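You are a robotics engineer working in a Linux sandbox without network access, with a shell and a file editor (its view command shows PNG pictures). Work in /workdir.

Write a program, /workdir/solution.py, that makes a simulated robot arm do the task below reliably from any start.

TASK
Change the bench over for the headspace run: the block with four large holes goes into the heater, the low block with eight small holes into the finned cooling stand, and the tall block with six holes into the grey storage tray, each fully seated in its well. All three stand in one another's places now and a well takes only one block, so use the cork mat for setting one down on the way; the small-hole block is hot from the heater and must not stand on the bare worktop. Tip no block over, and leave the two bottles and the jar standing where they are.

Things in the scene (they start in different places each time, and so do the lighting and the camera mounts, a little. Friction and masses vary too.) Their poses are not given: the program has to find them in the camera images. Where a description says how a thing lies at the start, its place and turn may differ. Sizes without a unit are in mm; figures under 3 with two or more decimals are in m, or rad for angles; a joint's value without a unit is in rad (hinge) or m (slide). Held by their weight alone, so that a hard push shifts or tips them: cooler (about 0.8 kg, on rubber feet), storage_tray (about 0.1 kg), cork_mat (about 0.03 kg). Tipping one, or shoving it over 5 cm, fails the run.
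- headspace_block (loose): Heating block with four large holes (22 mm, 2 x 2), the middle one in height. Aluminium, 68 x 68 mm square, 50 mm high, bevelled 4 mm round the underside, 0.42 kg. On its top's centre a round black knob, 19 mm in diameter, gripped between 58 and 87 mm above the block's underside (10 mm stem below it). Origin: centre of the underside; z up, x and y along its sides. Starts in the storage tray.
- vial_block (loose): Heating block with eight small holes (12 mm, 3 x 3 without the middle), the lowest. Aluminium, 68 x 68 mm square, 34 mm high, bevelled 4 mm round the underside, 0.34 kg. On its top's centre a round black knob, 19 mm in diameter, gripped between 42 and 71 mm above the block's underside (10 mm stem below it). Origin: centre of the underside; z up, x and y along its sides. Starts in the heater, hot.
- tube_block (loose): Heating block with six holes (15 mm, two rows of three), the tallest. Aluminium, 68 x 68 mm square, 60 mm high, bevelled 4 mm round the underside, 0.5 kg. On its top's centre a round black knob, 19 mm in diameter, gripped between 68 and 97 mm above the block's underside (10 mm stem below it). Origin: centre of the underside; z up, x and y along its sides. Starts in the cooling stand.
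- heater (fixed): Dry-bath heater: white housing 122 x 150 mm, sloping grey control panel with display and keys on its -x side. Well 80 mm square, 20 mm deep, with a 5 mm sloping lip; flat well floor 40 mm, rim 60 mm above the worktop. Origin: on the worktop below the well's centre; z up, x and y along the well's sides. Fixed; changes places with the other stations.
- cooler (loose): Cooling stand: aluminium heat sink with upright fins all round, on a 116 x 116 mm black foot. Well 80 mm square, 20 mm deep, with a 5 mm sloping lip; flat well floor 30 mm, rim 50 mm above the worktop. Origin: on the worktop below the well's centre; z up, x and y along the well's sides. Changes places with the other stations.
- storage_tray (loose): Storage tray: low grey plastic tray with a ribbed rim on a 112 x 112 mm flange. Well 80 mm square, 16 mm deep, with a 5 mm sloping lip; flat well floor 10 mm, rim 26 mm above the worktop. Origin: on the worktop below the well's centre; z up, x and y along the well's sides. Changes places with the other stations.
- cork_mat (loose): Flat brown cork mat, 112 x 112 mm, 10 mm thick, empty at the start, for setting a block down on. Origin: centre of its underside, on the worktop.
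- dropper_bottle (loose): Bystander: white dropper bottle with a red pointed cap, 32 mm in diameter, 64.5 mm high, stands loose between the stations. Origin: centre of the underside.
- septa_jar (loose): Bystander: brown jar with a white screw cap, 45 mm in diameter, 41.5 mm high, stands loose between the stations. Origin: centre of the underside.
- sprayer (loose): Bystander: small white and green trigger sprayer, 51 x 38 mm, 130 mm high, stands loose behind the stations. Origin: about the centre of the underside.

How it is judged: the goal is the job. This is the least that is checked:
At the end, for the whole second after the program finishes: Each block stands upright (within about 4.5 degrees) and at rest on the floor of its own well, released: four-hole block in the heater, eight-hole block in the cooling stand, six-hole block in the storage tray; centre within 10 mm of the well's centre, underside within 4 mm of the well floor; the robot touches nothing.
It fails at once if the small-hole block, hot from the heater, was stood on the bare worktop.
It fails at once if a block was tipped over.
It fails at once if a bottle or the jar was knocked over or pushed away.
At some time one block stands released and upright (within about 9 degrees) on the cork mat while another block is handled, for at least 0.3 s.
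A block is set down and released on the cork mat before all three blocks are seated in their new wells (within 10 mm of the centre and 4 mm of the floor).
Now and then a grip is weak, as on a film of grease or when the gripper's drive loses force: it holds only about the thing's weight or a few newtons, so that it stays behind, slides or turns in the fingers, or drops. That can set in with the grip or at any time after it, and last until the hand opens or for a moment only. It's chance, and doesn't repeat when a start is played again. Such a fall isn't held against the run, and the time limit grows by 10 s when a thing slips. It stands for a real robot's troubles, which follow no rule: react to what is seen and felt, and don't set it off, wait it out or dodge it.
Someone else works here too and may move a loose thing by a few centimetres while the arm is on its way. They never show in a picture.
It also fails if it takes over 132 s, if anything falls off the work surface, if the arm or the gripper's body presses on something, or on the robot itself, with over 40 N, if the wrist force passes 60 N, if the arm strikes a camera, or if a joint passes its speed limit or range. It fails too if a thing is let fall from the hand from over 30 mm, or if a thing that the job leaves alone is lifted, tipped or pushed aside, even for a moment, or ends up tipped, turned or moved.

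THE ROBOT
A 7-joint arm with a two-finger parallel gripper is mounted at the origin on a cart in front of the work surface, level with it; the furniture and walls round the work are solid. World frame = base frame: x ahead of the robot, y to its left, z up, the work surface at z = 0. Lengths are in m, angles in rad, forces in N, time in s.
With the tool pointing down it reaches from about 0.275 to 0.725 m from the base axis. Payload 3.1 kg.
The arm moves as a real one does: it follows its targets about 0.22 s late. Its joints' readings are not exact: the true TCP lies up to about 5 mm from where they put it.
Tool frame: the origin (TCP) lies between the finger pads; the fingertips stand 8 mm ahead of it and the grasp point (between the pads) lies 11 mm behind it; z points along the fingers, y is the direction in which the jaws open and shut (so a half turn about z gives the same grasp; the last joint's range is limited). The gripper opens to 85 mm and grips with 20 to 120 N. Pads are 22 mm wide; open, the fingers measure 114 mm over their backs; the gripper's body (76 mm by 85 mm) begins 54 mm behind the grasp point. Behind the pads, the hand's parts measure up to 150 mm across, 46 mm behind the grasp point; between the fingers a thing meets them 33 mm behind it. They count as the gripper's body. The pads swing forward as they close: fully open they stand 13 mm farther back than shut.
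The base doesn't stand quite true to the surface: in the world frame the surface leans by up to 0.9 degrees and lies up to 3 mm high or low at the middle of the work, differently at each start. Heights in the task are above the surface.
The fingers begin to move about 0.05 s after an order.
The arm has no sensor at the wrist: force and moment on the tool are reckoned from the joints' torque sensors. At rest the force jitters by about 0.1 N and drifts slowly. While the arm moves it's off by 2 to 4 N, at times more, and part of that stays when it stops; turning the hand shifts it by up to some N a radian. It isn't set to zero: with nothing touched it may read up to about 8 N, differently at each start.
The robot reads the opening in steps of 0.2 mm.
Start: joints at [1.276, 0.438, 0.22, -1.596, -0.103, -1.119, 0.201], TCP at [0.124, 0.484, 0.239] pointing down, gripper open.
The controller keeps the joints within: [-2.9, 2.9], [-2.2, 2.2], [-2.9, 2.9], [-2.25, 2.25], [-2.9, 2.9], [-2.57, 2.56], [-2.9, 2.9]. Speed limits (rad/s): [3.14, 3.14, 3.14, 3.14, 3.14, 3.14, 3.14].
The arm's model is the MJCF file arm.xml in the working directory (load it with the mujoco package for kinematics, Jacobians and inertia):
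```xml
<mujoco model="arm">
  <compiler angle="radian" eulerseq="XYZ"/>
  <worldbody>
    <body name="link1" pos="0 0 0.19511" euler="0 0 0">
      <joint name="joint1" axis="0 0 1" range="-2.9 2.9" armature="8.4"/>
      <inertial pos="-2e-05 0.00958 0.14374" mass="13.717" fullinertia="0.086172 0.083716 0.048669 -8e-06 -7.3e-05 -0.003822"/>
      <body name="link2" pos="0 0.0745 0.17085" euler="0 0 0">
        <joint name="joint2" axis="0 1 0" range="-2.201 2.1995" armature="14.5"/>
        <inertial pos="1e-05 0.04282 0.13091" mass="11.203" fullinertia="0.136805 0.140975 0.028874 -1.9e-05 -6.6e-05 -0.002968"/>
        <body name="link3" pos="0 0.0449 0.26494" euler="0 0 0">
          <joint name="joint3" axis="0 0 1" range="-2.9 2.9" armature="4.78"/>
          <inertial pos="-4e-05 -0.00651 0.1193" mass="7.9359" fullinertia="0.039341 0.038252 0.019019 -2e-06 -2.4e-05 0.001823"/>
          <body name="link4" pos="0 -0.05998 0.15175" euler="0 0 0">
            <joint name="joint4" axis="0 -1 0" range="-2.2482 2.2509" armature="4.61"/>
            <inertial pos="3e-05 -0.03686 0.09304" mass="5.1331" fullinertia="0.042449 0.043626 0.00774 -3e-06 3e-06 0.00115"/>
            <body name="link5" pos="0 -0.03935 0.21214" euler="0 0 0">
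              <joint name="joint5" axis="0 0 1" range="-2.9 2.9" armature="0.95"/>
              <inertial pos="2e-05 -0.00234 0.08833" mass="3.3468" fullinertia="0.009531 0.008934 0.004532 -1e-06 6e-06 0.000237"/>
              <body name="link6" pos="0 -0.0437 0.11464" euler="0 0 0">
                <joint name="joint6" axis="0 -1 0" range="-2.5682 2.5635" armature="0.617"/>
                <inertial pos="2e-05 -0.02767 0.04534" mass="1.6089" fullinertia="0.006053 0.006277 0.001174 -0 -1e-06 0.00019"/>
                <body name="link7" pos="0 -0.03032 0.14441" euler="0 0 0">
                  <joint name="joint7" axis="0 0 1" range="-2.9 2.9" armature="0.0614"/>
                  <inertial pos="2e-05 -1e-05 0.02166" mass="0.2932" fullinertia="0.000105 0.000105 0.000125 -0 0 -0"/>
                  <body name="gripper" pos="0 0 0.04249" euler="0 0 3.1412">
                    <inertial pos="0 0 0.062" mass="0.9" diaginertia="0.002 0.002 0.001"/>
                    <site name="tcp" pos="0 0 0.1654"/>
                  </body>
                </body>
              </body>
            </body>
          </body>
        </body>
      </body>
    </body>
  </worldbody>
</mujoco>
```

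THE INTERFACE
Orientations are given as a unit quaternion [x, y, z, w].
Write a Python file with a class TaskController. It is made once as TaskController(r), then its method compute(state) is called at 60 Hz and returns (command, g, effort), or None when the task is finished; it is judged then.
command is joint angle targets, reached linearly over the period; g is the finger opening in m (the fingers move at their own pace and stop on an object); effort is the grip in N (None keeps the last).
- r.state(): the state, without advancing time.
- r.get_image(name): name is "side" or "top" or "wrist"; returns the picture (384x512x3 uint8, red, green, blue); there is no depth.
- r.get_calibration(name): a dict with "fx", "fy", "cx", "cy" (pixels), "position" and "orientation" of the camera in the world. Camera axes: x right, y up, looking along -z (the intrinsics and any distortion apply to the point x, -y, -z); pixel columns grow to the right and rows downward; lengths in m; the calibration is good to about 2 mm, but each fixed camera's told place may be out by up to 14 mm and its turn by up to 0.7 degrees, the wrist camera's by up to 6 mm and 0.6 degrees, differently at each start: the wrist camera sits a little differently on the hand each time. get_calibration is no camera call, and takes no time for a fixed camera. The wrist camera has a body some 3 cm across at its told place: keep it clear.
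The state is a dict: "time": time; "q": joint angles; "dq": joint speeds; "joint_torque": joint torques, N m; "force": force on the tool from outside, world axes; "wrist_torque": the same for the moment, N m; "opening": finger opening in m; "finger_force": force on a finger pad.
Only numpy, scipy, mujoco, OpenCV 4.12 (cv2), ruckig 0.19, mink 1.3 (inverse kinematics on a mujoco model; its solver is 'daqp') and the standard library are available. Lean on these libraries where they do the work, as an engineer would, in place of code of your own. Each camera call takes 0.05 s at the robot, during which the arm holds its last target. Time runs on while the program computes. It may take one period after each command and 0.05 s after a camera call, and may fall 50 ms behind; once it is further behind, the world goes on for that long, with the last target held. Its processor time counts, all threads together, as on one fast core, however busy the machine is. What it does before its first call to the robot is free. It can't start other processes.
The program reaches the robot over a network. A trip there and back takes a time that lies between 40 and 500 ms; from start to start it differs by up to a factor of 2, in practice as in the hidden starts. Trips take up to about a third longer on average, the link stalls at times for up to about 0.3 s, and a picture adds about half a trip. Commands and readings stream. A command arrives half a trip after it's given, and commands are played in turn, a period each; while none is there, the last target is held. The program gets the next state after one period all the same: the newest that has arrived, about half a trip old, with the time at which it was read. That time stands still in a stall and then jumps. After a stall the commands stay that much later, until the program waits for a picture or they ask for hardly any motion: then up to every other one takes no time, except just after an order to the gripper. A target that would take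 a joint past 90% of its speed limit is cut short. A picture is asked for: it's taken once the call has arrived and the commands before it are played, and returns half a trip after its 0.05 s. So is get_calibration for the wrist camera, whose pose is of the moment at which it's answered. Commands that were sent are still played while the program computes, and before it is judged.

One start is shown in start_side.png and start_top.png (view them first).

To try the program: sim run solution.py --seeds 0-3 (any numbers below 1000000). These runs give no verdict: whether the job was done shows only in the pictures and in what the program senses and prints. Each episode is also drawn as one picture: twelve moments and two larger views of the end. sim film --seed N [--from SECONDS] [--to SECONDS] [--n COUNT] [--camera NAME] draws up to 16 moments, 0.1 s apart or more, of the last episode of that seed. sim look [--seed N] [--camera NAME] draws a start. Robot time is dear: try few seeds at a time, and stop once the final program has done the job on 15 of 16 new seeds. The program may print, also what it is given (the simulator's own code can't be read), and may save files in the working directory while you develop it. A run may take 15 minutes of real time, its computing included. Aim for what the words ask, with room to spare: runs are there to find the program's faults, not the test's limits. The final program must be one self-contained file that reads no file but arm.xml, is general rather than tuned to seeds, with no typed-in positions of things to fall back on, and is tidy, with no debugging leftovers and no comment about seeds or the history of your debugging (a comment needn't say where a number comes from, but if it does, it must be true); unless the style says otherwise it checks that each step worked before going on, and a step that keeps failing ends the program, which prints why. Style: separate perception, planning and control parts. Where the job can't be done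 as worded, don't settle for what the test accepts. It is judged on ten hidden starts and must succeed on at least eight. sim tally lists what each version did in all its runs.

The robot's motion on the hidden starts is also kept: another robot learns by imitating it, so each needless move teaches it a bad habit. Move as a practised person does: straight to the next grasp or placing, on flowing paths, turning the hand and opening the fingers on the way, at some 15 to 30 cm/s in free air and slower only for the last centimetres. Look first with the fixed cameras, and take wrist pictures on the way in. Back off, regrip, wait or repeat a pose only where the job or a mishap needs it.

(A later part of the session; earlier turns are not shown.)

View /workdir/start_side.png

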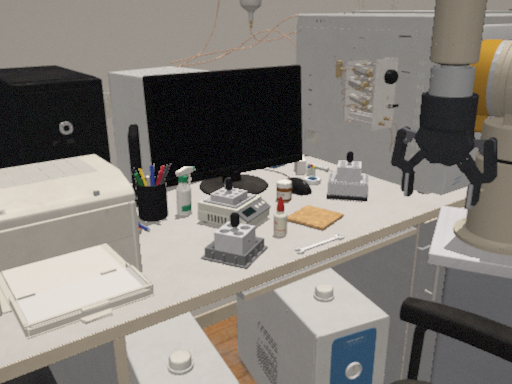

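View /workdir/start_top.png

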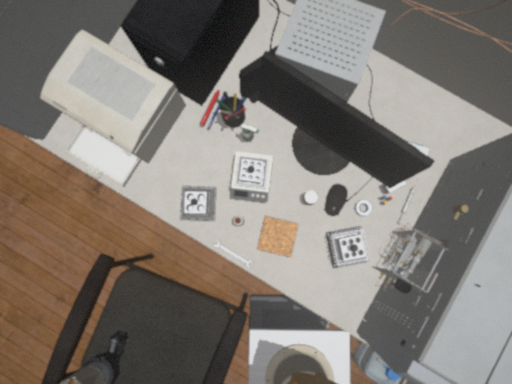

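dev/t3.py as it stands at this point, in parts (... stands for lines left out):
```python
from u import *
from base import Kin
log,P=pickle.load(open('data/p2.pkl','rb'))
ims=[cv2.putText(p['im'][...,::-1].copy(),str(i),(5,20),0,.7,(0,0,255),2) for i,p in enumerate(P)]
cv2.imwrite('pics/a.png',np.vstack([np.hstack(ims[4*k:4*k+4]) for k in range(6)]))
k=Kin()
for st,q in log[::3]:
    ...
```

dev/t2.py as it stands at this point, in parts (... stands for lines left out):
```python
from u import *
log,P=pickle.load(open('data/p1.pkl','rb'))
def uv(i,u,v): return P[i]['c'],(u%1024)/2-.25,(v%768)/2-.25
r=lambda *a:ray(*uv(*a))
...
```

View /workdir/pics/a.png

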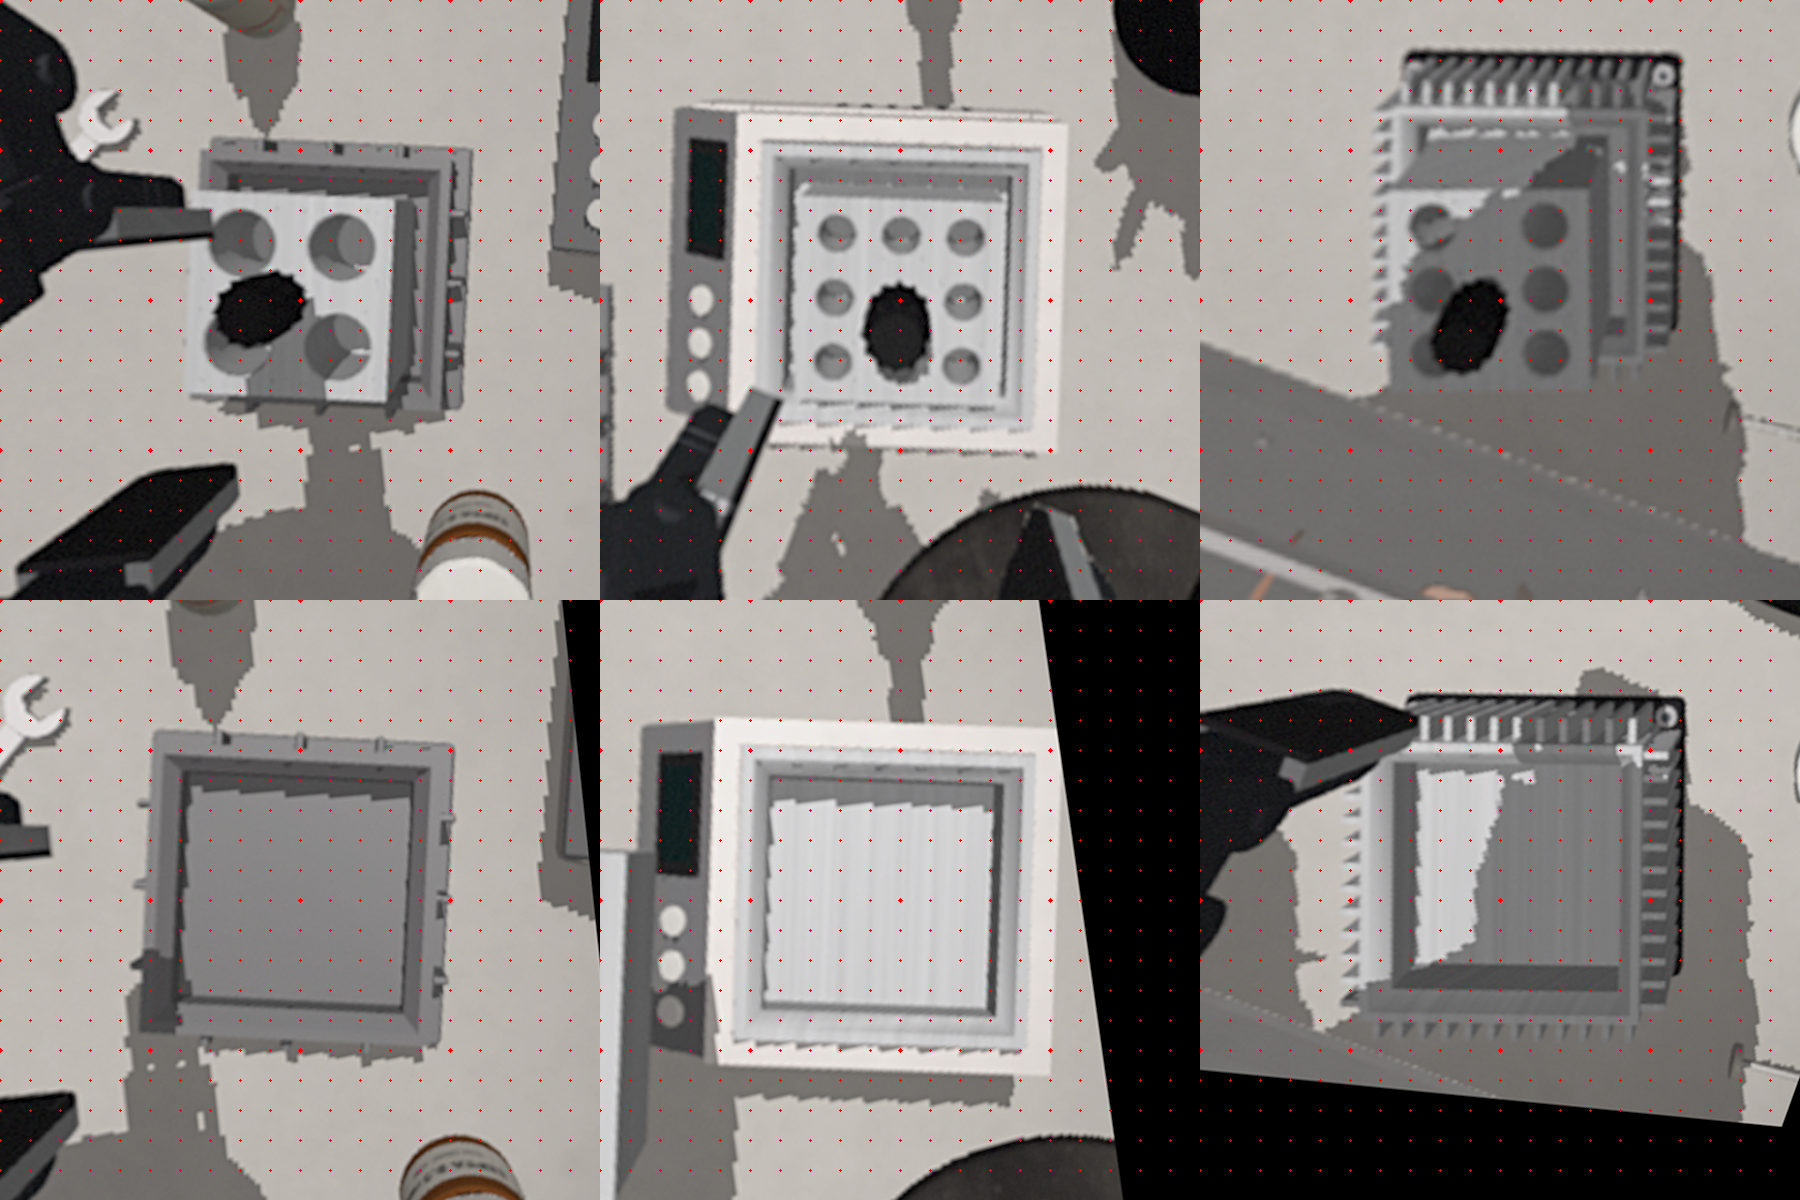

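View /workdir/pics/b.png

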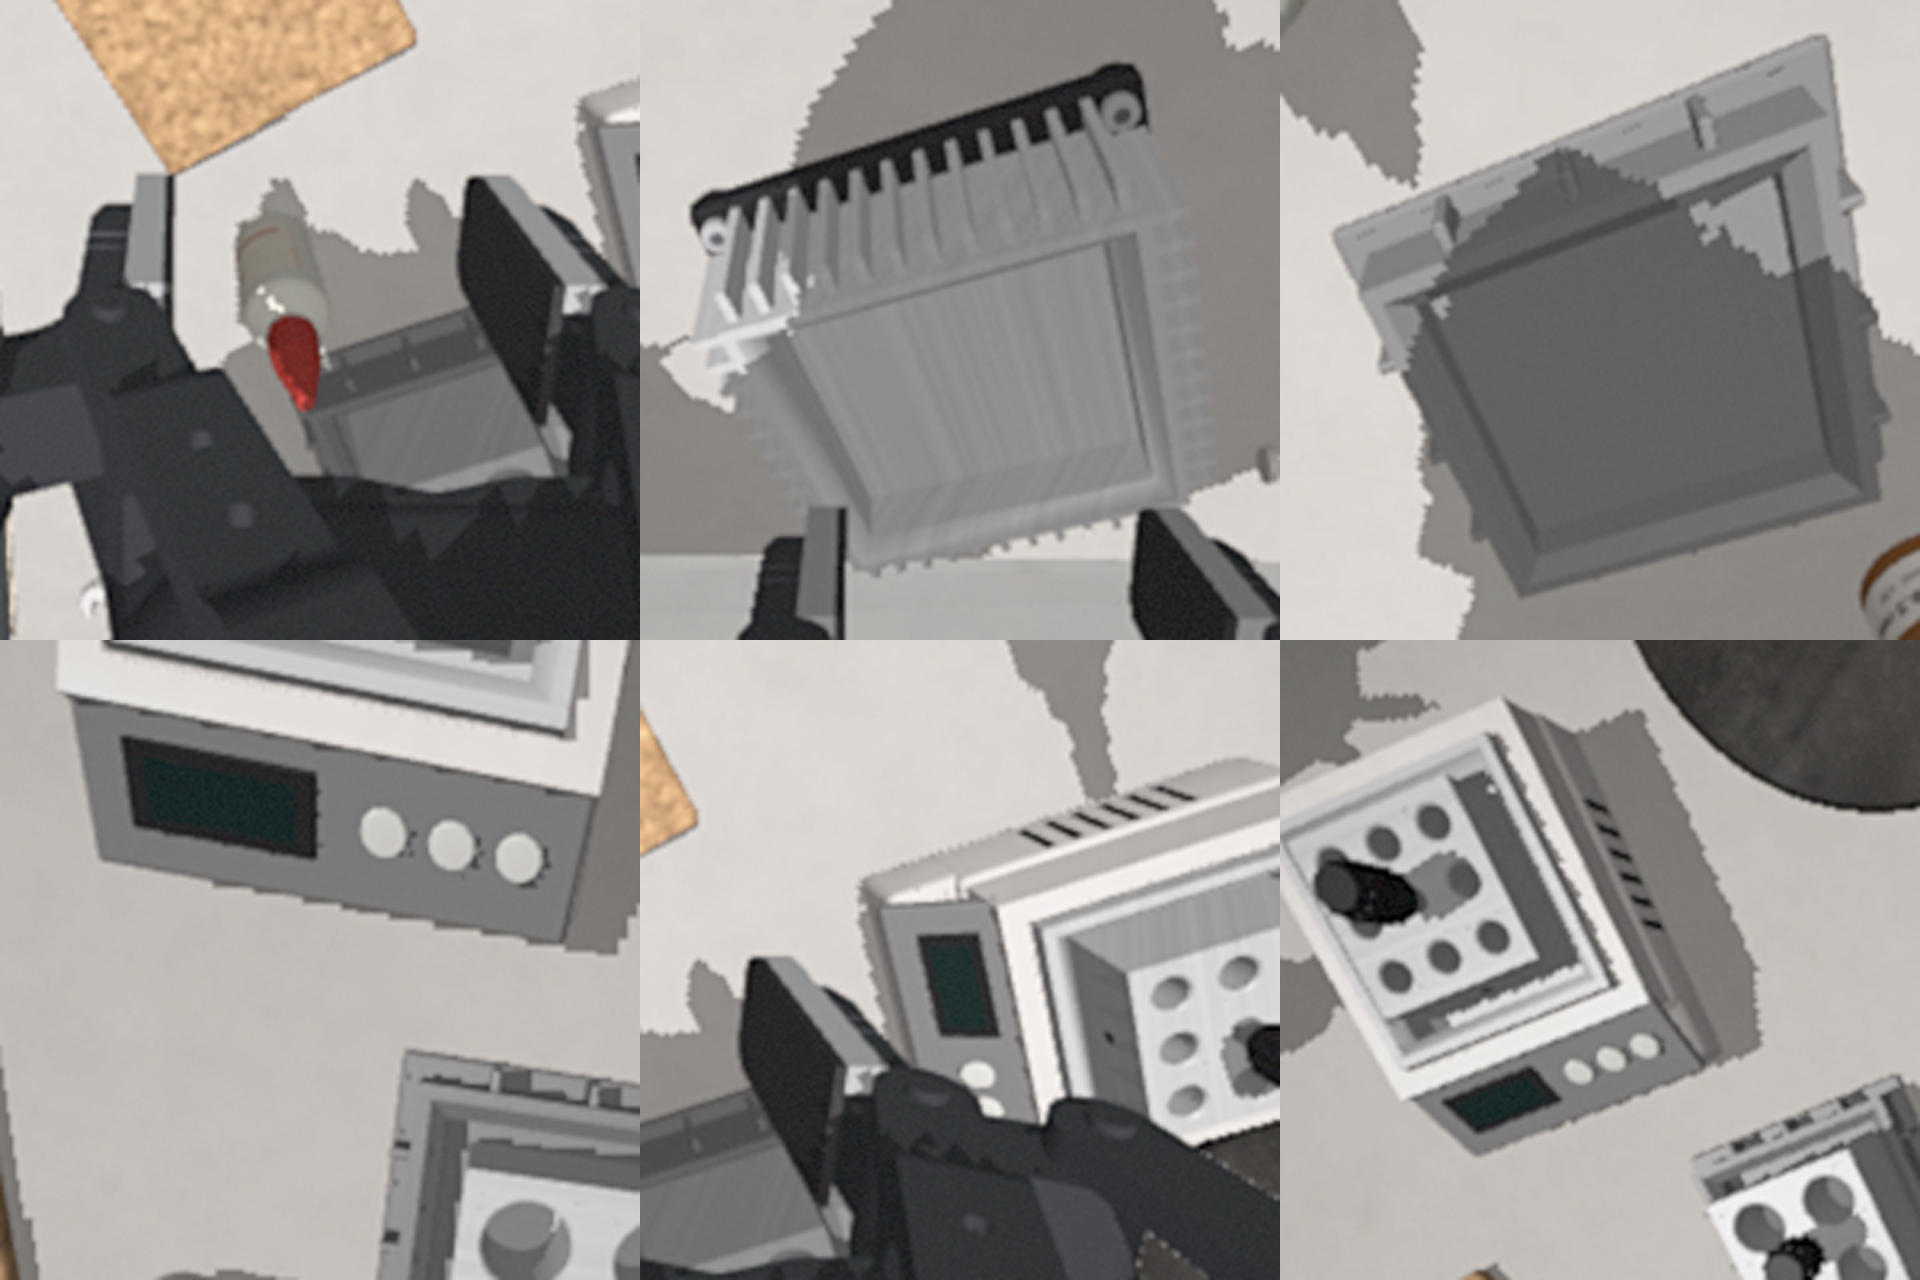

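```bash
cd /workdir; mkdir -p src; cat > src/a_head.py <<'E'
"""Change three heating blocks over between the heater, the cooling stand and the storage tray.

Perception  fits edge models of the blocks and stations to the top and wrist pictures.
Planning    orders the moves and chooses hand attitudes and paths that keep clear of everything.
Control     times the paths, streams joint targets and watches the force and the grip.
The task part at the end strings these together, checks each step and recovers from slips.

Poses are 4x4 matrices; lengths are in m except in the shape drawings, which are in mm.
"""
import itertools
from collections import deque
from dataclasses import dataclass

import cv2
import mink
import mujoco
import numpy as np
from scipy.interpolate import BSpline, CubicSpline
from scipy.ndimage import uniform_filter1d
from scipy.optimize import linear_sum_assignment
from scipy.spatial.transform import Rotation

cv2.setNumThreads(1)

MM = 1e-3
DEG = np.pi / 180
PERIOD = 1 / 60
UP = np.array([0.0, 0.0, 1.0])


class Mishap(Exception):
    """A step went wrong in a way that another try may mend."""


class Failure(Exception):
    """The job can't go on."""


# ======================================================================================
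# Geometry and the shapes of things
# ======================================================================================

def pose_of(position=(0, 0, 0), rotation=None):
    pose = np.eye(4)
    pose[:3, 3] = position
    if rotation is not None:
        pose[:3, :3] = rotation
    return pose


def turn(yaw):
    """Rotation matrix (or matrices) about the vertical."""
    return Rotation.from_rotvec(np.multiply.outer(yaw, UP)).as_matrix()


def moved(pose, points):
    return np.asarray(points) @ pose[:3, :3].T + pose[:3, 3]


def local(pose, points):
    return (np.asarray(points) - pose[:3, 3]) @ pose[:3, :3]


def yaw_of(pose):
    return np.arctan2(pose[1, 0] - pose[0, 1], pose[0, 0] + pose[1, 1])


def tilt_of(pose):
    return np.arccos(np.clip(pose[2, 2], -1, 1))


def wrap(angle, period=2 * np.pi):
    return (angle + period / 2) % period - period / 2


def unit(vectors):
    return vectors / (np.linalg.norm(vectors, axis=-1, keepdims=True) + 1e-12)


def spread(reach, step):
    """Evenly spaced values from -reach to reach, zero among them."""
    count = round(reach / step)
    return np.arange(-count, count + 1) * step


def corners(box):
    return np.array(list(itertools.product(*zip(*box))))


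class Shape:
    """What the cameras see of a thing: sampled edges, solid boxes that hide edges, and
    optionally a convex part (`rounded`) of which only the outline shows."""

    def __init__(self, spacing=4.0):
        self.spacing = spacing
        self.points = np.zeros((0, 3))
        self.tangents = np.zeros((0, 3))
        self.solids = np.zeros((0, 2, 3))
        self.rounded = None

    def _add(self, points, tangents):
        self.points = np.vstack([self.points, points * MM])
        self.tangents = np.vstack([self.tangents, unit(tangents)])

    def line(self, start, end):
        span = np.subtract(end, start, dtype=float)
        count = max(1, round(np.linalg.norm(span) / self.spacing))
        self._add(start + np.outer(np.arange(0.5, count) / count, span), np.tile(span, (count, 1)))

    def loop(self, vertices):
        for start, end in zip(vertices, np.roll(vertices, -1, axis=0)):
            self.line(start, end)

    def on_all_sides(self, start, end):
        for quarter in turn(np.arange(4) * np.pi / 2):
            self.line(quarter @ start, quarter @ end)

    def square(self, half, z):
        self.on_all_sides((half, -half, z), (half, half, z))

    def circle(self, centre, radius, x_axis=(1, 0, 0)):
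        angles = np.linspace(0, 2 * np.pi, round(9 * radius / self.spacing), endpoint=False)
        cos, sin, axes = np.cos(angles), np.sin(angles), np.array([x_axis, (0, 1, 0)])
        self._add(centre + radius * np.c_[cos, sin] @ axes, np.c_[-sin, cos] @ axes)

    def solid(self, corner, opposite):
        self.solids = np.vstack([self.solids, [np.sort([corner, opposite], axis=0) * MM]])

    def well(self, floor, rim, outside):
        for half, z in ((40, floor), (40, rim - 5), (45, rim), (outside, rim)):
            self.square(half, z)
        for quarter in turn(np.arange(4) * np.pi / 2):
            for half, z in ((40, rim - 5), (45, rim)):
                self.solid(quarter @ (half, -outside, 0), quarter @ (outside, outside, z))

    def holding(self, other, height):
        """This shape with another standing on it at `height` (m)."""
        both = Shape()
        both.points = np.vstack([self.points, other.points + height * UP])
        both.tangents = np.vstack([self.tangents, other.tangents])
        both.solids = np.vstack([self.solids, other.solids + height * UP])
        both.rounded = other.rounded + height * UP
        return both


def block_shape(height, holes, diameter):
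    shape = Shape()
    shape.square(34, height)
    shape.on_all_sides((34, 34, 20), (34, 34, height))
    shape.solid((-34, -34, 0), (34, 34, height))
    for x, y in holes:
        shape.circle((x, y, height), diameter / 2)
    shape.solid((-8.5, -8.5, height + 10), (8.5, 8.5, height + 37))
    shape.rounded = MM * np.array([(radius * np.cos(a), radius * np.sin(a), height + z)
                                   for radius, z in ((9.5, 10), (9.5, 34), (7.5, 37))
                                   for a in np.arange(24) * np.pi / 12])
    return shape


def heater_shape(top=59, z_top=54, nose=89, z_nose=31, liner=50, d0=9, d1=29, dy0=3, dy1=47, key=19, ky=13, kp=16):
    shape = Shape()
    shape.well(40, 60, liner)
    shape.square(top, z_top)
    shape.solid((-top, -top, 0), (top, top, 40))
    head, foot = np.array([-top, 0, z_top]), np.array([-nose, 0, z_nose])
    slope = unit(foot - head)

    def on_panel(down, y):
        return head + down * slope + (0, y, 0)

    shape.line(foot - (0, top, 0), foot + (0, top, 0))
    for y in (-top, top):
        shape.line(head + (0, y, 0), foot + (0, y, 0))
    shape.loop([on_panel(d0, dy0), on_panel(d1, dy0), on_panel(d1, dy1), on_panel(d0, dy1)])
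    for y in (-ky, -ky - kp, -ky - 2 * kp):
        shape.circle(on_panel(key, y) + UP, 5, slope)
    return shape


def cooler_shape(body=48, fin=55, z_fin=46, last=42.5, z_foot=8, screw=51, z_low=2):
    shape = Shape()
    shape.well(30, 50, body)
    shape.square(58, z_low)
    shape.square(58, z_foot)
    shape.solid((-58, -58, 0), (58, 58, z_foot))
    shape.solid((-fin + 1, -fin + 1, 0), (fin - 1, fin - 1, 30))
    for x, y in itertools.product((-screw, screw), repeat=2):
        shape.circle((x, y, z_foot + 2), 4)
    shape.spacing = 12.0
    for y in np.add.outer(np.linspace(-last, last, 12), (-1.2, 1.2)).ravel():
        shape.on_all_sides((body, y, z_fin), (fin, y, z_fin))
        shape.on_all_sides((fin, y, z_foot), (fin, y, z_fin))
    return shape


def tray_shape(outside=50, z_flange=3, rib=28, z_rib=20):
    shape = Shape()
    shape.well(10, 26, outside)
    shape.square(56, z_flange)
    shape.square(outside, z_flange)
    shape.solid((-outside, -outside, 0), (outside, outside, 10))
    for y in np.add.outer((-rib, 0, rib), (-1.5, 1.5)).ravel():
        shape.on_all_sides((outside, y, z_rib), (55, y, z_rib))
    return shape


def mat_shape():
    shape = Shape()
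    shape.solid((-56, -56, 0), (56, 56, 10))
    shape.rounded = corners(shape.solids[0])
    return shape


def finger_shape(opening):
    """The pads, and the parts of the hand that block the wrist camera's view, in the tool frame."""
    inner = opening / MM / 2
    tip = 8 - 57.2 + np.sqrt(57.5 ** 2 - (inner - 5.5) ** 2)    # the pads swing on 57.5 mm links
    pads, screen = Shape(spacing=1.5), Shape()
    for side in (-1, 1):
        face, back = side * inner, side * (inner + 7.5)
        pads.line((11, face, tip), (11, back, tip))
        pads.line((11, back, tip), (11, back, tip - 36))
        pads.loop([(11, face, tip), (-11, face, tip), (-11, face, tip - 37.5), (11, face, tip - 37.5)])
        pads.solid((-11, face, tip), (11, back, tip - 37.5))
        screen.solid((-11, face, tip), (11, side * (inner + 16), -40))
        screen.solid((-18, face, tip - 40), (18, side * (inner + 42), -90))
    screen.solid((-38, -70, -72), (20, 70, -90))
    return pads, screen


@dataclass(eq=False)
class Station:
    name: str
    shape: Shape
    floor: float
    rim: float
    symmetry: float = np.pi / 2
    pose: np.ndarray = None


@dataclass(eq=False)
class Block:
    name: str
    shape: Shape
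    height: float
    station: Station            # where it stands; None in the hand or after a fall
    goal: Station
    symmetry: float = np.pi / 2
    pose: np.ndarray = None

    @property
    def knob(self):
        """The knob's centre in the block's frame."""
        return (self.height + 23.5 * MM) * UP


class Bench:
    """The things of the job, and where they were last seen."""

    def __init__(self):
        self.heater = Station("heater", heater_shape(), 40 * MM, 60 * MM, symmetry=2 * np.pi)
        self.cooler = Station("cooling stand", cooler_shape(), 30 * MM, 50 * MM)
        self.tray = Station("storage tray", tray_shape(), 10 * MM, 26 * MM)
        self.mat = Station("cork mat", mat_shape(), 10 * MM, 10 * MM)
        four = itertools.product((-16.5, 16.5), repeat=2)
        eight = filter(any, itertools.product((-21.5, 0, 21.5), repeat=2))
        six = itertools.product((-19, 19), (-21, 0, 21))
        self.hot = Block("eight-hole block", block_shape(34, eight, 12), 34 * MM, self.heater, self.cooler)
        self.blocks = [
            Block("four-hole block", block_shape(50, four, 22), 50 * MM, self.tray, self.heater),
            self.hot,
            Block("six-hole block", block_shape(60, six, 15), 60 * MM, self.cooler, self.tray, np.pi)]
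        self.tall_things = []   # (x, y) of the sprayer's green parts


E
cat > src/b_fit.py <<'E'
# ======================================================================================
# Perception
# ======================================================================================

class Camera:
    """Pinhole camera. Its `pose` has x right, y down and z along the line of sight."""

    def __init__(self, calibration, pose=None):
        self.focal = np.array([calibration["fx"], calibration["fy"]])
        self.centre = np.array([calibration["cx"], calibration["cy"]])
        if pose is None:
            axes = Rotation.from_quat(calibration["orientation"]).as_matrix() * (1, -1, -1)
            pose = pose_of(calibration["position"], axes)
        self.pose = pose
        self.position = pose[:3, 3]

    def project(self, points):
        seen = local(self.pose, points)
        return self.centre + self.focal * seen[..., :2] / np.maximum(seen[..., 2:], 0.01)

    def edge_normals(self, points, tangents):
        along = unit(self.project(points + MM * tangents) - self.project(points))
        return along[:, ::-1] * (1, -1)

    def at_height(self, pixels, z):
        """The points at height z that show at these pixels."""
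        flat = (np.asarray(pixels) - self.centre) / self.focal
        rays = flat @ self.pose[:3, :2].T + self.pose[:3, 2]
        return self.position + rays * (z - self.position[2]) / rays[..., 2:]


def brightness(picture):
    """Grey levels, with the shadows brought up."""
    return 16 * np.sqrt(cv2.cvtColor(picture.astype(np.float32), cv2.COLOR_RGB2GRAY) + 8)


def corkiness(picture):
    """High where the colour is that of cork, lit or in shadow."""
    red, green, blue = cv2.split(cv2.GaussianBlur(picture.astype(np.float32), (0, 0), 0.6))
    warmth = (red - blue) / (red + blue + 20)
    return 1000 * (np.clip(warmth, 0.12, 0.26) - 0.12) * (green > 0.45 * red)


def sample(image, columns, rows):
    return cv2.remap(image, np.asarray(columns, np.float32), np.asarray(rows, np.float32), cv2.INTER_LINEAR)


@dataclass
class Fit:
    pose: np.ndarray
    support: float              # about the share of the shape's visible edges found in the picture


class View:
    """The edges in one picture, and the fitting of shapes to them."""

    def __init__(self, image, camera):
        self.camera = camera
        smooth = cv2.GaussianBlur(image, (0, 0), 0.6)
        gx, gy = (cv2.Scharr(smooth, cv2.CV_32F, *order, scale=1 / 32) for order in ((1, 0), (0, 1)))
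        size = cv2.magnitude(gx, gy)
        self.noise = max(float(np.median(size[::4, ::4])), 0.25)
        self.gradient = cv2.merge([gx, gy])
        ridges = cv2.Canny(*((g * (20 / self.noise)).astype(np.int16) for g in (gx, gy)), 40, 60, L2gradient=True)
        weight = (ridges > 0) / ((size + 1e-6) * (size + 4 * self.noise))
        # Edge directions as doubled angles, so that it doesn't matter which side is the brighter.
        self.directions = cv2.GaussianBlur(cv2.merge([(gx * gx - gy * gy) * weight, 2 * gx * gy * weight]), (0, 0), 1.3)
        self.clear = np.ones(image.shape, np.uint8)

    def cover(self, shape, pose):
        """Leave out the part of the picture that this thing fills."""
        for box in shape.solids:
            hull = cv2.convexHull(self.camera.project(moved(pose, corners(box))).round().astype(np.int32))
            cv2.fillConvexPoly(self.clear, hull, 0)
            cv2.polylines(self.clear, [hull], True, 0, 5)
        self.directions = cv2.bitwise_and(self.directions, self.directions, mask=self.clear)

    def visible_edges(self, shape, pose):
        """Points and tangents, in the shape's frame, of the edges that it doesn't hide itself."""
        rays = local(pose, self.camera.position) - shape.points + 1e-9
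        low, high = ((face[:, :, None] - shape.points.T) / rays.T
                     for face in (shape.solids[:, 0] + 0.3 * MM, shape.solids[:, 1] - 0.3 * MM))
        enter, leave = np.minimum(low, high).max(axis=1), np.maximum(low, high).min(axis=1)
        shown = ~((enter < leave) & (leave > 0)).any(axis=0)
        points, tangents = [shape.points[shown]], [shape.tangents[shown]]
        if shape.rounded is not None:
            pixels = self.camera.project(moved(pose, shape.rounded)).astype(np.float32)
            outline = shape.rounded[cv2.convexHull(pixels, returnPoints=False).ravel()]
            for start, span in zip(outline, np.roll(outline, -1, axis=0) - outline):
                count = 1 + int(np.linalg.norm(span) / (2 * MM))
                points.append(start + np.outer(np.arange(0.5, count) / count, span))
                tangents.append(np.tile(unit(span), (count, 1)))
        return np.vstack(points), np.vstack(tangents)

    def search(self, shape, nominal, rotations, places, pivot=(0, 0, 0), keep=4):
        """The most promising distinct poses, out of every rotation with `pivot` at every place."""
        points, tangents = self.visible_edges(shape, nominal)
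        some = np.linspace(0, len(points) - 1, min(len(points), 180)).astype(int)
        points, tangents = points[some] - pivot, tangents[some]
        camera = self.camera
        lens = np.array([[camera.focal[0], 0, 0], [0, camera.focal[1], 0], [*camera.centre, 1]])
        origins = (local(camera.pose, places) @ lens).astype(np.float32)
        scores = []
        for rotation in rotations:
            arms = points @ rotation.T
            nx, ny = camera.edge_normals(arms + places.mean(axis=0), tangents @ rotation.T).T
            offsets = (arms @ camera.pose[:3, :3] @ lens).astype(np.float32)
            u, v, depth = (np.add.outer(origins[:, i], offsets[:, i]) for i in range(3))
            found = sample(self.directions, u / depth, v / depth).reshape(len(places), -1)
            scores.append(np.einsum("ij,j", found, np.c_[nx * nx - ny * ny, 2 * nx * ny].ravel().astype(np.float32)))
        scores, poses = np.array(scores), []
        for _ in range(keep):
            r, p = np.unravel_index(scores.argmax(), scores.shape)
            poses.append(pose_of(places[p] - rotations[r] @ pivot, rotations[r]))
            alike = np.einsum("kij,ij", rotations, rotations[r]) > 1 + 2 * np.cos(10 * DEG)
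            scores[np.ix_(alike, np.linalg.norm(places - places[p], axis=1) < 4.5 * MM)] = -np.inf
        return poses

    def _match(self, points, tangents, tolerance):
        """For each model point: the edge's normal, the distance along it to the picture's edge
        (pixels), how convincing that edge is (0 to 1), and whether the point is in sight."""
        pixels, normals = self.camera.project(points), self.camera.edge_normals(points, tangents)
        steps = spread(2 * tolerance + 1, 0.5)
        line = pixels[:, None] + steps[:, None] * normals[:, None]
        gradient = cv2.remap(self.gradient, line.astype(np.float32), None, cv2.INTER_CUBIC)
        across = np.abs(np.einsum("ijk,ik->ij", gradient, normals))
        aligned = (across / (np.hypot(gradient[..., 0], gradient[..., 1]) + 1e-6)) ** 8
        merit = aligned * across ** 2 / (across ** 2 + (3 * self.noise) ** 2) * np.exp(-0.5 * (steps / tolerance) ** 2)
        merit = merit[:, 1:-1] * (across[:, 1:-1] > across[:, :-2]) * (across[:, 1:-1] >= across[:, 2:])
        rows, best = np.arange(len(points)), merit.argmax(axis=1)
        before, peak, after = (across[rows, best + i] for i in range(3))
        shift = 0.25 * np.clip((after - before) / np.maximum(2 * peak - before - after, 1e-6), -1, 1)
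        in_sight = sample(self.clear, pixels[:, :1], pixels[:, 1:]).ravel() > 0
        return normals, steps[best + 1] + shift, merit[rows, best] * in_sight, in_sight

    def refine(self, shape, start, height_doubt, tilt_doubt, yaw_doubt=20 * DEG):
        """Gauss-Newton fit to the nearest edges; the doubts say how far `start` may be out."""
        points, tangents = self.visible_edges(shape, start)
        stiffness = np.array([0.02, 0.02, height_doubt, tilt_doubt, tilt_doubt, yaw_doubt]).clip(1e-6) ** -2
        pose, total = start, np.zeros(6)
        for tolerance in (2.0, 1.6, 1.3, 1.0, 0.8, 0.8):
            world = moved(pose, points)
            normals, gaps, merit, in_sight = self._match(world, tangents @ pose[:3, :3].T, tolerance)
            seen, pull = local(self.camera.pose, world), normals * self.camera.focal
            slope = np.c_[pull, -(pull * seen[:, :2]).sum(axis=1) / seen[:, 2]] / seen[:, 2:]
            slope = slope @ self.camera.pose[:3, :3].T
            middle = world.mean(axis=0)
            jacobian = np.c_[slope, np.cross(world - middle, slope)]
            weighted = jacobian.T * merit
            step = np.linalg.solve(weighted @ jacobian + np.diag(stiffness), weighted @ gaps - stiffness * total)
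            total += step
            swing = Rotation.from_rotvec(step[3:]).as_matrix()
            pose = pose_of(middle + step[:3] - swing @ middle, swing) @ pose
        return Fit(pose, merit.sum() / (in_sight.sum() + 0.1 * len(points)))

    def best(self, shape, starts, *doubts):
        return max((self.refine(shape, start, *doubts) for start in starts), key=lambda fit: fit.support)

    def find(self, shape, near, reach, yaws, height_doubt, tilt_doubt=0.5 * DEG, keep=4):
        """Fit a shape that lies within `reach` of the pose `near`, turned by one of about `yaws`."""
        steps = spread(reach, 2.5 * MM)
        shifts = np.stack(np.meshgrid(steps, steps, [0.0]), axis=-1).reshape(-1, 3)
        places = near[:3, 3] + shifts[np.linalg.norm(shifts, axis=1) <= reach + MM]
        starts = self.search(shape, near, turn(yaws) @ near[:3, :3], places, keep=keep)
        return self.best(shape, starts, height_doubt, tilt_doubt)


E
cat > dev/v.py <<'E'
import pickle,time,glob,sys
exec(''.join(open(f).read() for f in sorted(glob.glob('src/*.py'))))
np.set_printoptions(precision=1,suppress=True,linewidth=170)
_m=mujoco.MjModel.from_xml_path('arm.xml');_d=mujoco.MjData(_m)
def fk(q):
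    _d.qpos[:]=q;mujoco.mj_kinematics(_m,_d);return pose_of(_d.site_xpos[0],_d.site_xmat[0].reshape(3,3))
def draw(im,view,items,S=2):
    im=cv2.resize((255*(im[...,::-1]/255.)**.7).astype('u1'),None,fx=S,fy=S,interpolation=cv2.INTER_CUBIC)
    for (sh,T),c in zip(items,[(0,0,255),(0,255,0),(255,0,0),(0,255,255),(255,0,255)]):
        for u in view.camera.project(moved(T,view.visible_edges(sh,T)[0])): cv2.circle(im,tuple(((u+.5)*S-.5).round().astype(int)),1,c,-1)
    return im
def ps(f): return '%s yaw %.1f tilt %.1f s %.2f'%(f.pose[:3,3]*1e3,yaw_of(f.pose)/DEG,tilt_of(f.pose)/DEG,f.support)
def sheet(ims,n,name='pics/a.png'):
    ims=list(ims)
    while len(ims)%n: ims.append(0*ims[0])
    cv2.imwrite(name,np.vstack([np.hstack(ims[i:i+n]) for i in range(0,len(ims),n)]))
E
cat > dev/t5.py <<'E'
exec(open('dev/v.py').read())
_,P=pickle.load(open('data/p2.pkl','rb'));_,Q=pickle.load(open('data/p1.pkl','rb'))
d=pickle.load(open('data/start2.pkl','rb'));cal=d['wrist_c'];mount=np.linalg.inv(fk(d['st']['q']))@Camera(cal).pose
def he(im,o):
    v=View(brightness(im),Camera(cal,mount));pads=finger_shape(o)[0];s=spread(.006,.0015)
    st=v.search(pads,np.eye(4),np.eye(3)[None],np.array(list(itertools.product(s,s,s))),keep=2)
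    f=v.best(pads,st,.01,0,0);return f,draw(im,v,[(pads,f.pose)],3)[640:1000,480:1400]
ims=[];E=[]
for p in Q[:8]+[P[i] for i in (0,5,6,8,16)]:
    f,im=he(p['im'],p['b']['opening']);print(ps(f));E.append(f.pose[:3,3])
ims.append(im)
for s in range(16):
    d=pickle.load(open(f'data/start{s}.pkl','rb'));f,im=he(d['wrist'],d['st']['opening']);print(s,ps(f));ims.append(im)
sheet(ims[:6],2,'pics/b.png')
mount[:3,3]-=np.median(E,0)
B=Bench();hs,vi,tu=B.blocks;ims=[]
for th,pos,ps_ in [(hs,(.51,.09,.01),[Q[2],Q[4],Q[5],P[0],P[1]]),(B.tray,(.51,.09,0),[P[6],P[7]]),(vi,(.7,.14,.04),[Q[1],Q[5],P[16],P[17]]),(B.heater,(.7,.14,0),[P[20],P[21],P[22]]),(tu,(.43,-.21,.03),[Q[5],Q[6],Q[7],P[8],P[9]]),(B.cooler,(.43,-.21,0),[P[14],P[15]]),(B.mat,(.52,.32,0),[Q[0],Q[1],Q[5]])]:
    for p in ps_:
        t=time.process_time();T=fk(p['b']['q']);v=View((corkiness if th is B.mat else brightness)(p['im']),Camera(cal,T@mount));v.cover(finger_shape(p['b']['opening'])[1],T);t1=time.process_time()
        f=v.find(th.shape,pose_of(np.add(pos,(.02,-.015,0)),turn(-5*DEG)),.05,spread(12*DEG,3*DEG),.006)
        print(th.name,ps(f),'%.3f %.3f'%(t1-t,time.process_time()-t1));im=draw(p['im'],v,[(th.shape,f.pose)])
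        c=v.camera.project(f.pose[:3,3]+.04*UP)*2;ims.append(cv2.getRectSubPix(im,(340,340),tuple(c.clip(0,[1023,767]))))
sheet(ims,6)
E
python dev/t5.py
```

View /workdir/pics/a.png

View /workdir/pics/b.png

```text
[-4.8  0.8 -0.2] yaw -0.0 tilt 0.0 s 0.42
[-2.1  0.6 -2.6] yaw 0.0 tilt 0.0 s 0.45
[-1.8  0.7  0.3] yaw 0.0 tilt 0.0 s 0.45
[-1.9  0.5 -2.7] yaw 0.0 tilt 0.0 s 0.39
[-2.   0.7 -2.5] yaw 0.0 tilt 0.0 s 0.42
[-1.9  0.6 -2.7] yaw 0.0 tilt 0.0 s 0.42
[-1.9  0.5 -3. ] yaw 0.0 tilt 0.0 s 0.46
[-2.   0.5 -2.9] yaw 0.0 tilt 0.0 s 0.46
[-1.9  0.6 -2.7] yaw 0.0 tilt 0.0 s 0.43
[-2.   0.6 -2.6] yaw 0.0 tilt 0.0 s 0.38
[-2.   0.6 -2.8] yaw 0.0 tilt 0.0 s 0.44
[-1.9  0.5 -3. ] yaw 0.0 tilt 0.0 s 0.48
[-2.   0.6 -2.6] yaw 0.0 tilt 0.0 s 0.39
0 [-0.6  1.2 -3.1] yaw 0.0 tilt 0.0 s 0.35
1 [ 0.3 -4.7 -3.6] yaw 0.0 tilt 0.0 s 0.38
2 [-3.4  1.  -1. ] yaw 0.0 tilt 0.0 s 0.36
3 [ 2.7 -0.5 -4.8] yaw 0.0 tilt 0.0 s 0.34
4 [ 3.1 -0.   4.5] yaw 0.0 tilt 0.0 s 0.34
5 [4.5 2.1 3.4] yaw 0.0 tilt 0.0 s 0.35
6 [ 2.3  1.1 -7. ] yaw 0.0 tilt 0.0 s 0.34
7 [ 1.6 -1.5 -2.9] yaw 0.0 tilt 0.0 s 0.33
8 [-0.8 -1.7 -3. ] yaw 0.0 tilt 0.0 s 0.35
9 [ 0.5  3.  -3. ] yaw -0.0 tilt 0.0 s 0.31
10 [-2.5 -2.8 -1.8] yaw 0.0 tilt 0.0 s 0.30
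11 [-3.3  1.7 -0. ] yaw 0.0 tilt 0.0 s 0.36
12 [ 2.5  0.2 -5. ] yaw 0.0 tilt 0.0 s 0.32
13 [ 1.   2.9 -4.3] yaw 0.0 tilt 0.0 s 0.30
14 [-1.2  1.5 -1.1] yaw 0.0 tilt 0.0 s 0.31
15 [ 3.3 -6.  -4.8] yaw 0.0 tilt 0.0 s 0.35
four-hole block [509.4  93.2   8.3] yaw -8.6 tilt 0.1 s 0.69 0.013 0.088
four-hole block [513.2  90.6  11. ] yaw -8.4 tilt 0.4 s 0.69 0.016 0.092
four-hole block [510.   92.3   8.5] yaw -8.3 tilt 0.4 s 0.68 0.017 0.086
four-hole block [508.4  93.8   7.5] yaw -8.7 tilt 0.5 s 0.66 0.017 0.100
four-hole block [508.4  93.6   6.8] yaw -8.6 tilt 0.2 s 0.56 0.017 0.092
storage tray [509.7  93.3  -1.8] yaw -8.2 tilt 0.5 s 0.39 0.020 0.112
storage tray [510.5  91.8  -2.5] yaw -8.5 tilt 0.9 s 0.55 0.016 0.105
eight-hole block [699.4 141.3  38.6] yaw -10.0 tilt 0.5 s 0.66 0.016 0.087
eight-hole block [699.1 138.5  36.7] yaw -10.2 tilt 0.2 s 0.71 0.016 0.098
eight-hole block [698.2 142.1  38.7] yaw -10.0 tilt 0.3 s 0.67 0.019 0.087
eight-hole block [697.7 142.4  37.5] yaw -10.0 tilt 0.2 s 0.58 0.016 0.087
heater [697.  143.1  -1.2] yaw -9.9 tilt 0.4 s 0.52 0.014 0.101
heater [696.1 141.   -2.5] yaw -10.0 tilt 0.4 s 0.64 0.017 0.122
heater [697.7 140.6  -2.6] yaw -9.9 tilt 0.7 s 0.60 0.016 0.116
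six-hole block [ 423.7 -212.2   24.4] yaw -9.4 tilt 0.1 s 0.63 0.014 0.077
six-hole block [ 426.7 -217.1   22.8] yaw -9.5 tilt 0.1 s 0.49 0.016 0.089
six-hole block [ 426.  -217.4   22.6] yaw -9.5 tilt 0.3 s 0.55 0.014 0.083
six-hole block [ 428.8 -215.1   25.9] yaw -10.2 tilt 0.5 s 0.43 0.016 0.087
six-hole block [ 430.5 -212.4   27.8] yaw -9.7 tilt 1.4 s 0.36 0.015 0.085
cooling stand [ 422.2 -213.2   -4.8] yaw -10.1 tilt 0.5 s 0.38 0.014 0.099
cooling stand [ 427.  -210.3   -2.8] yaw -10.9 tilt 0.6 s 0.43 0.014 0.128
cork mat [521.9 319.   -6.6] yaw 1.1 tilt 0.1 s 0.84 0.017 0.083
cork mat [520.  325.7  -9.4] yaw 1.1 tilt 1.2 s 0.84 0.023 0.097
cork mat [524.8 328.4  -9.9] yaw 1.0 tilt 1.2 s 0.81 0.019 0.093
```

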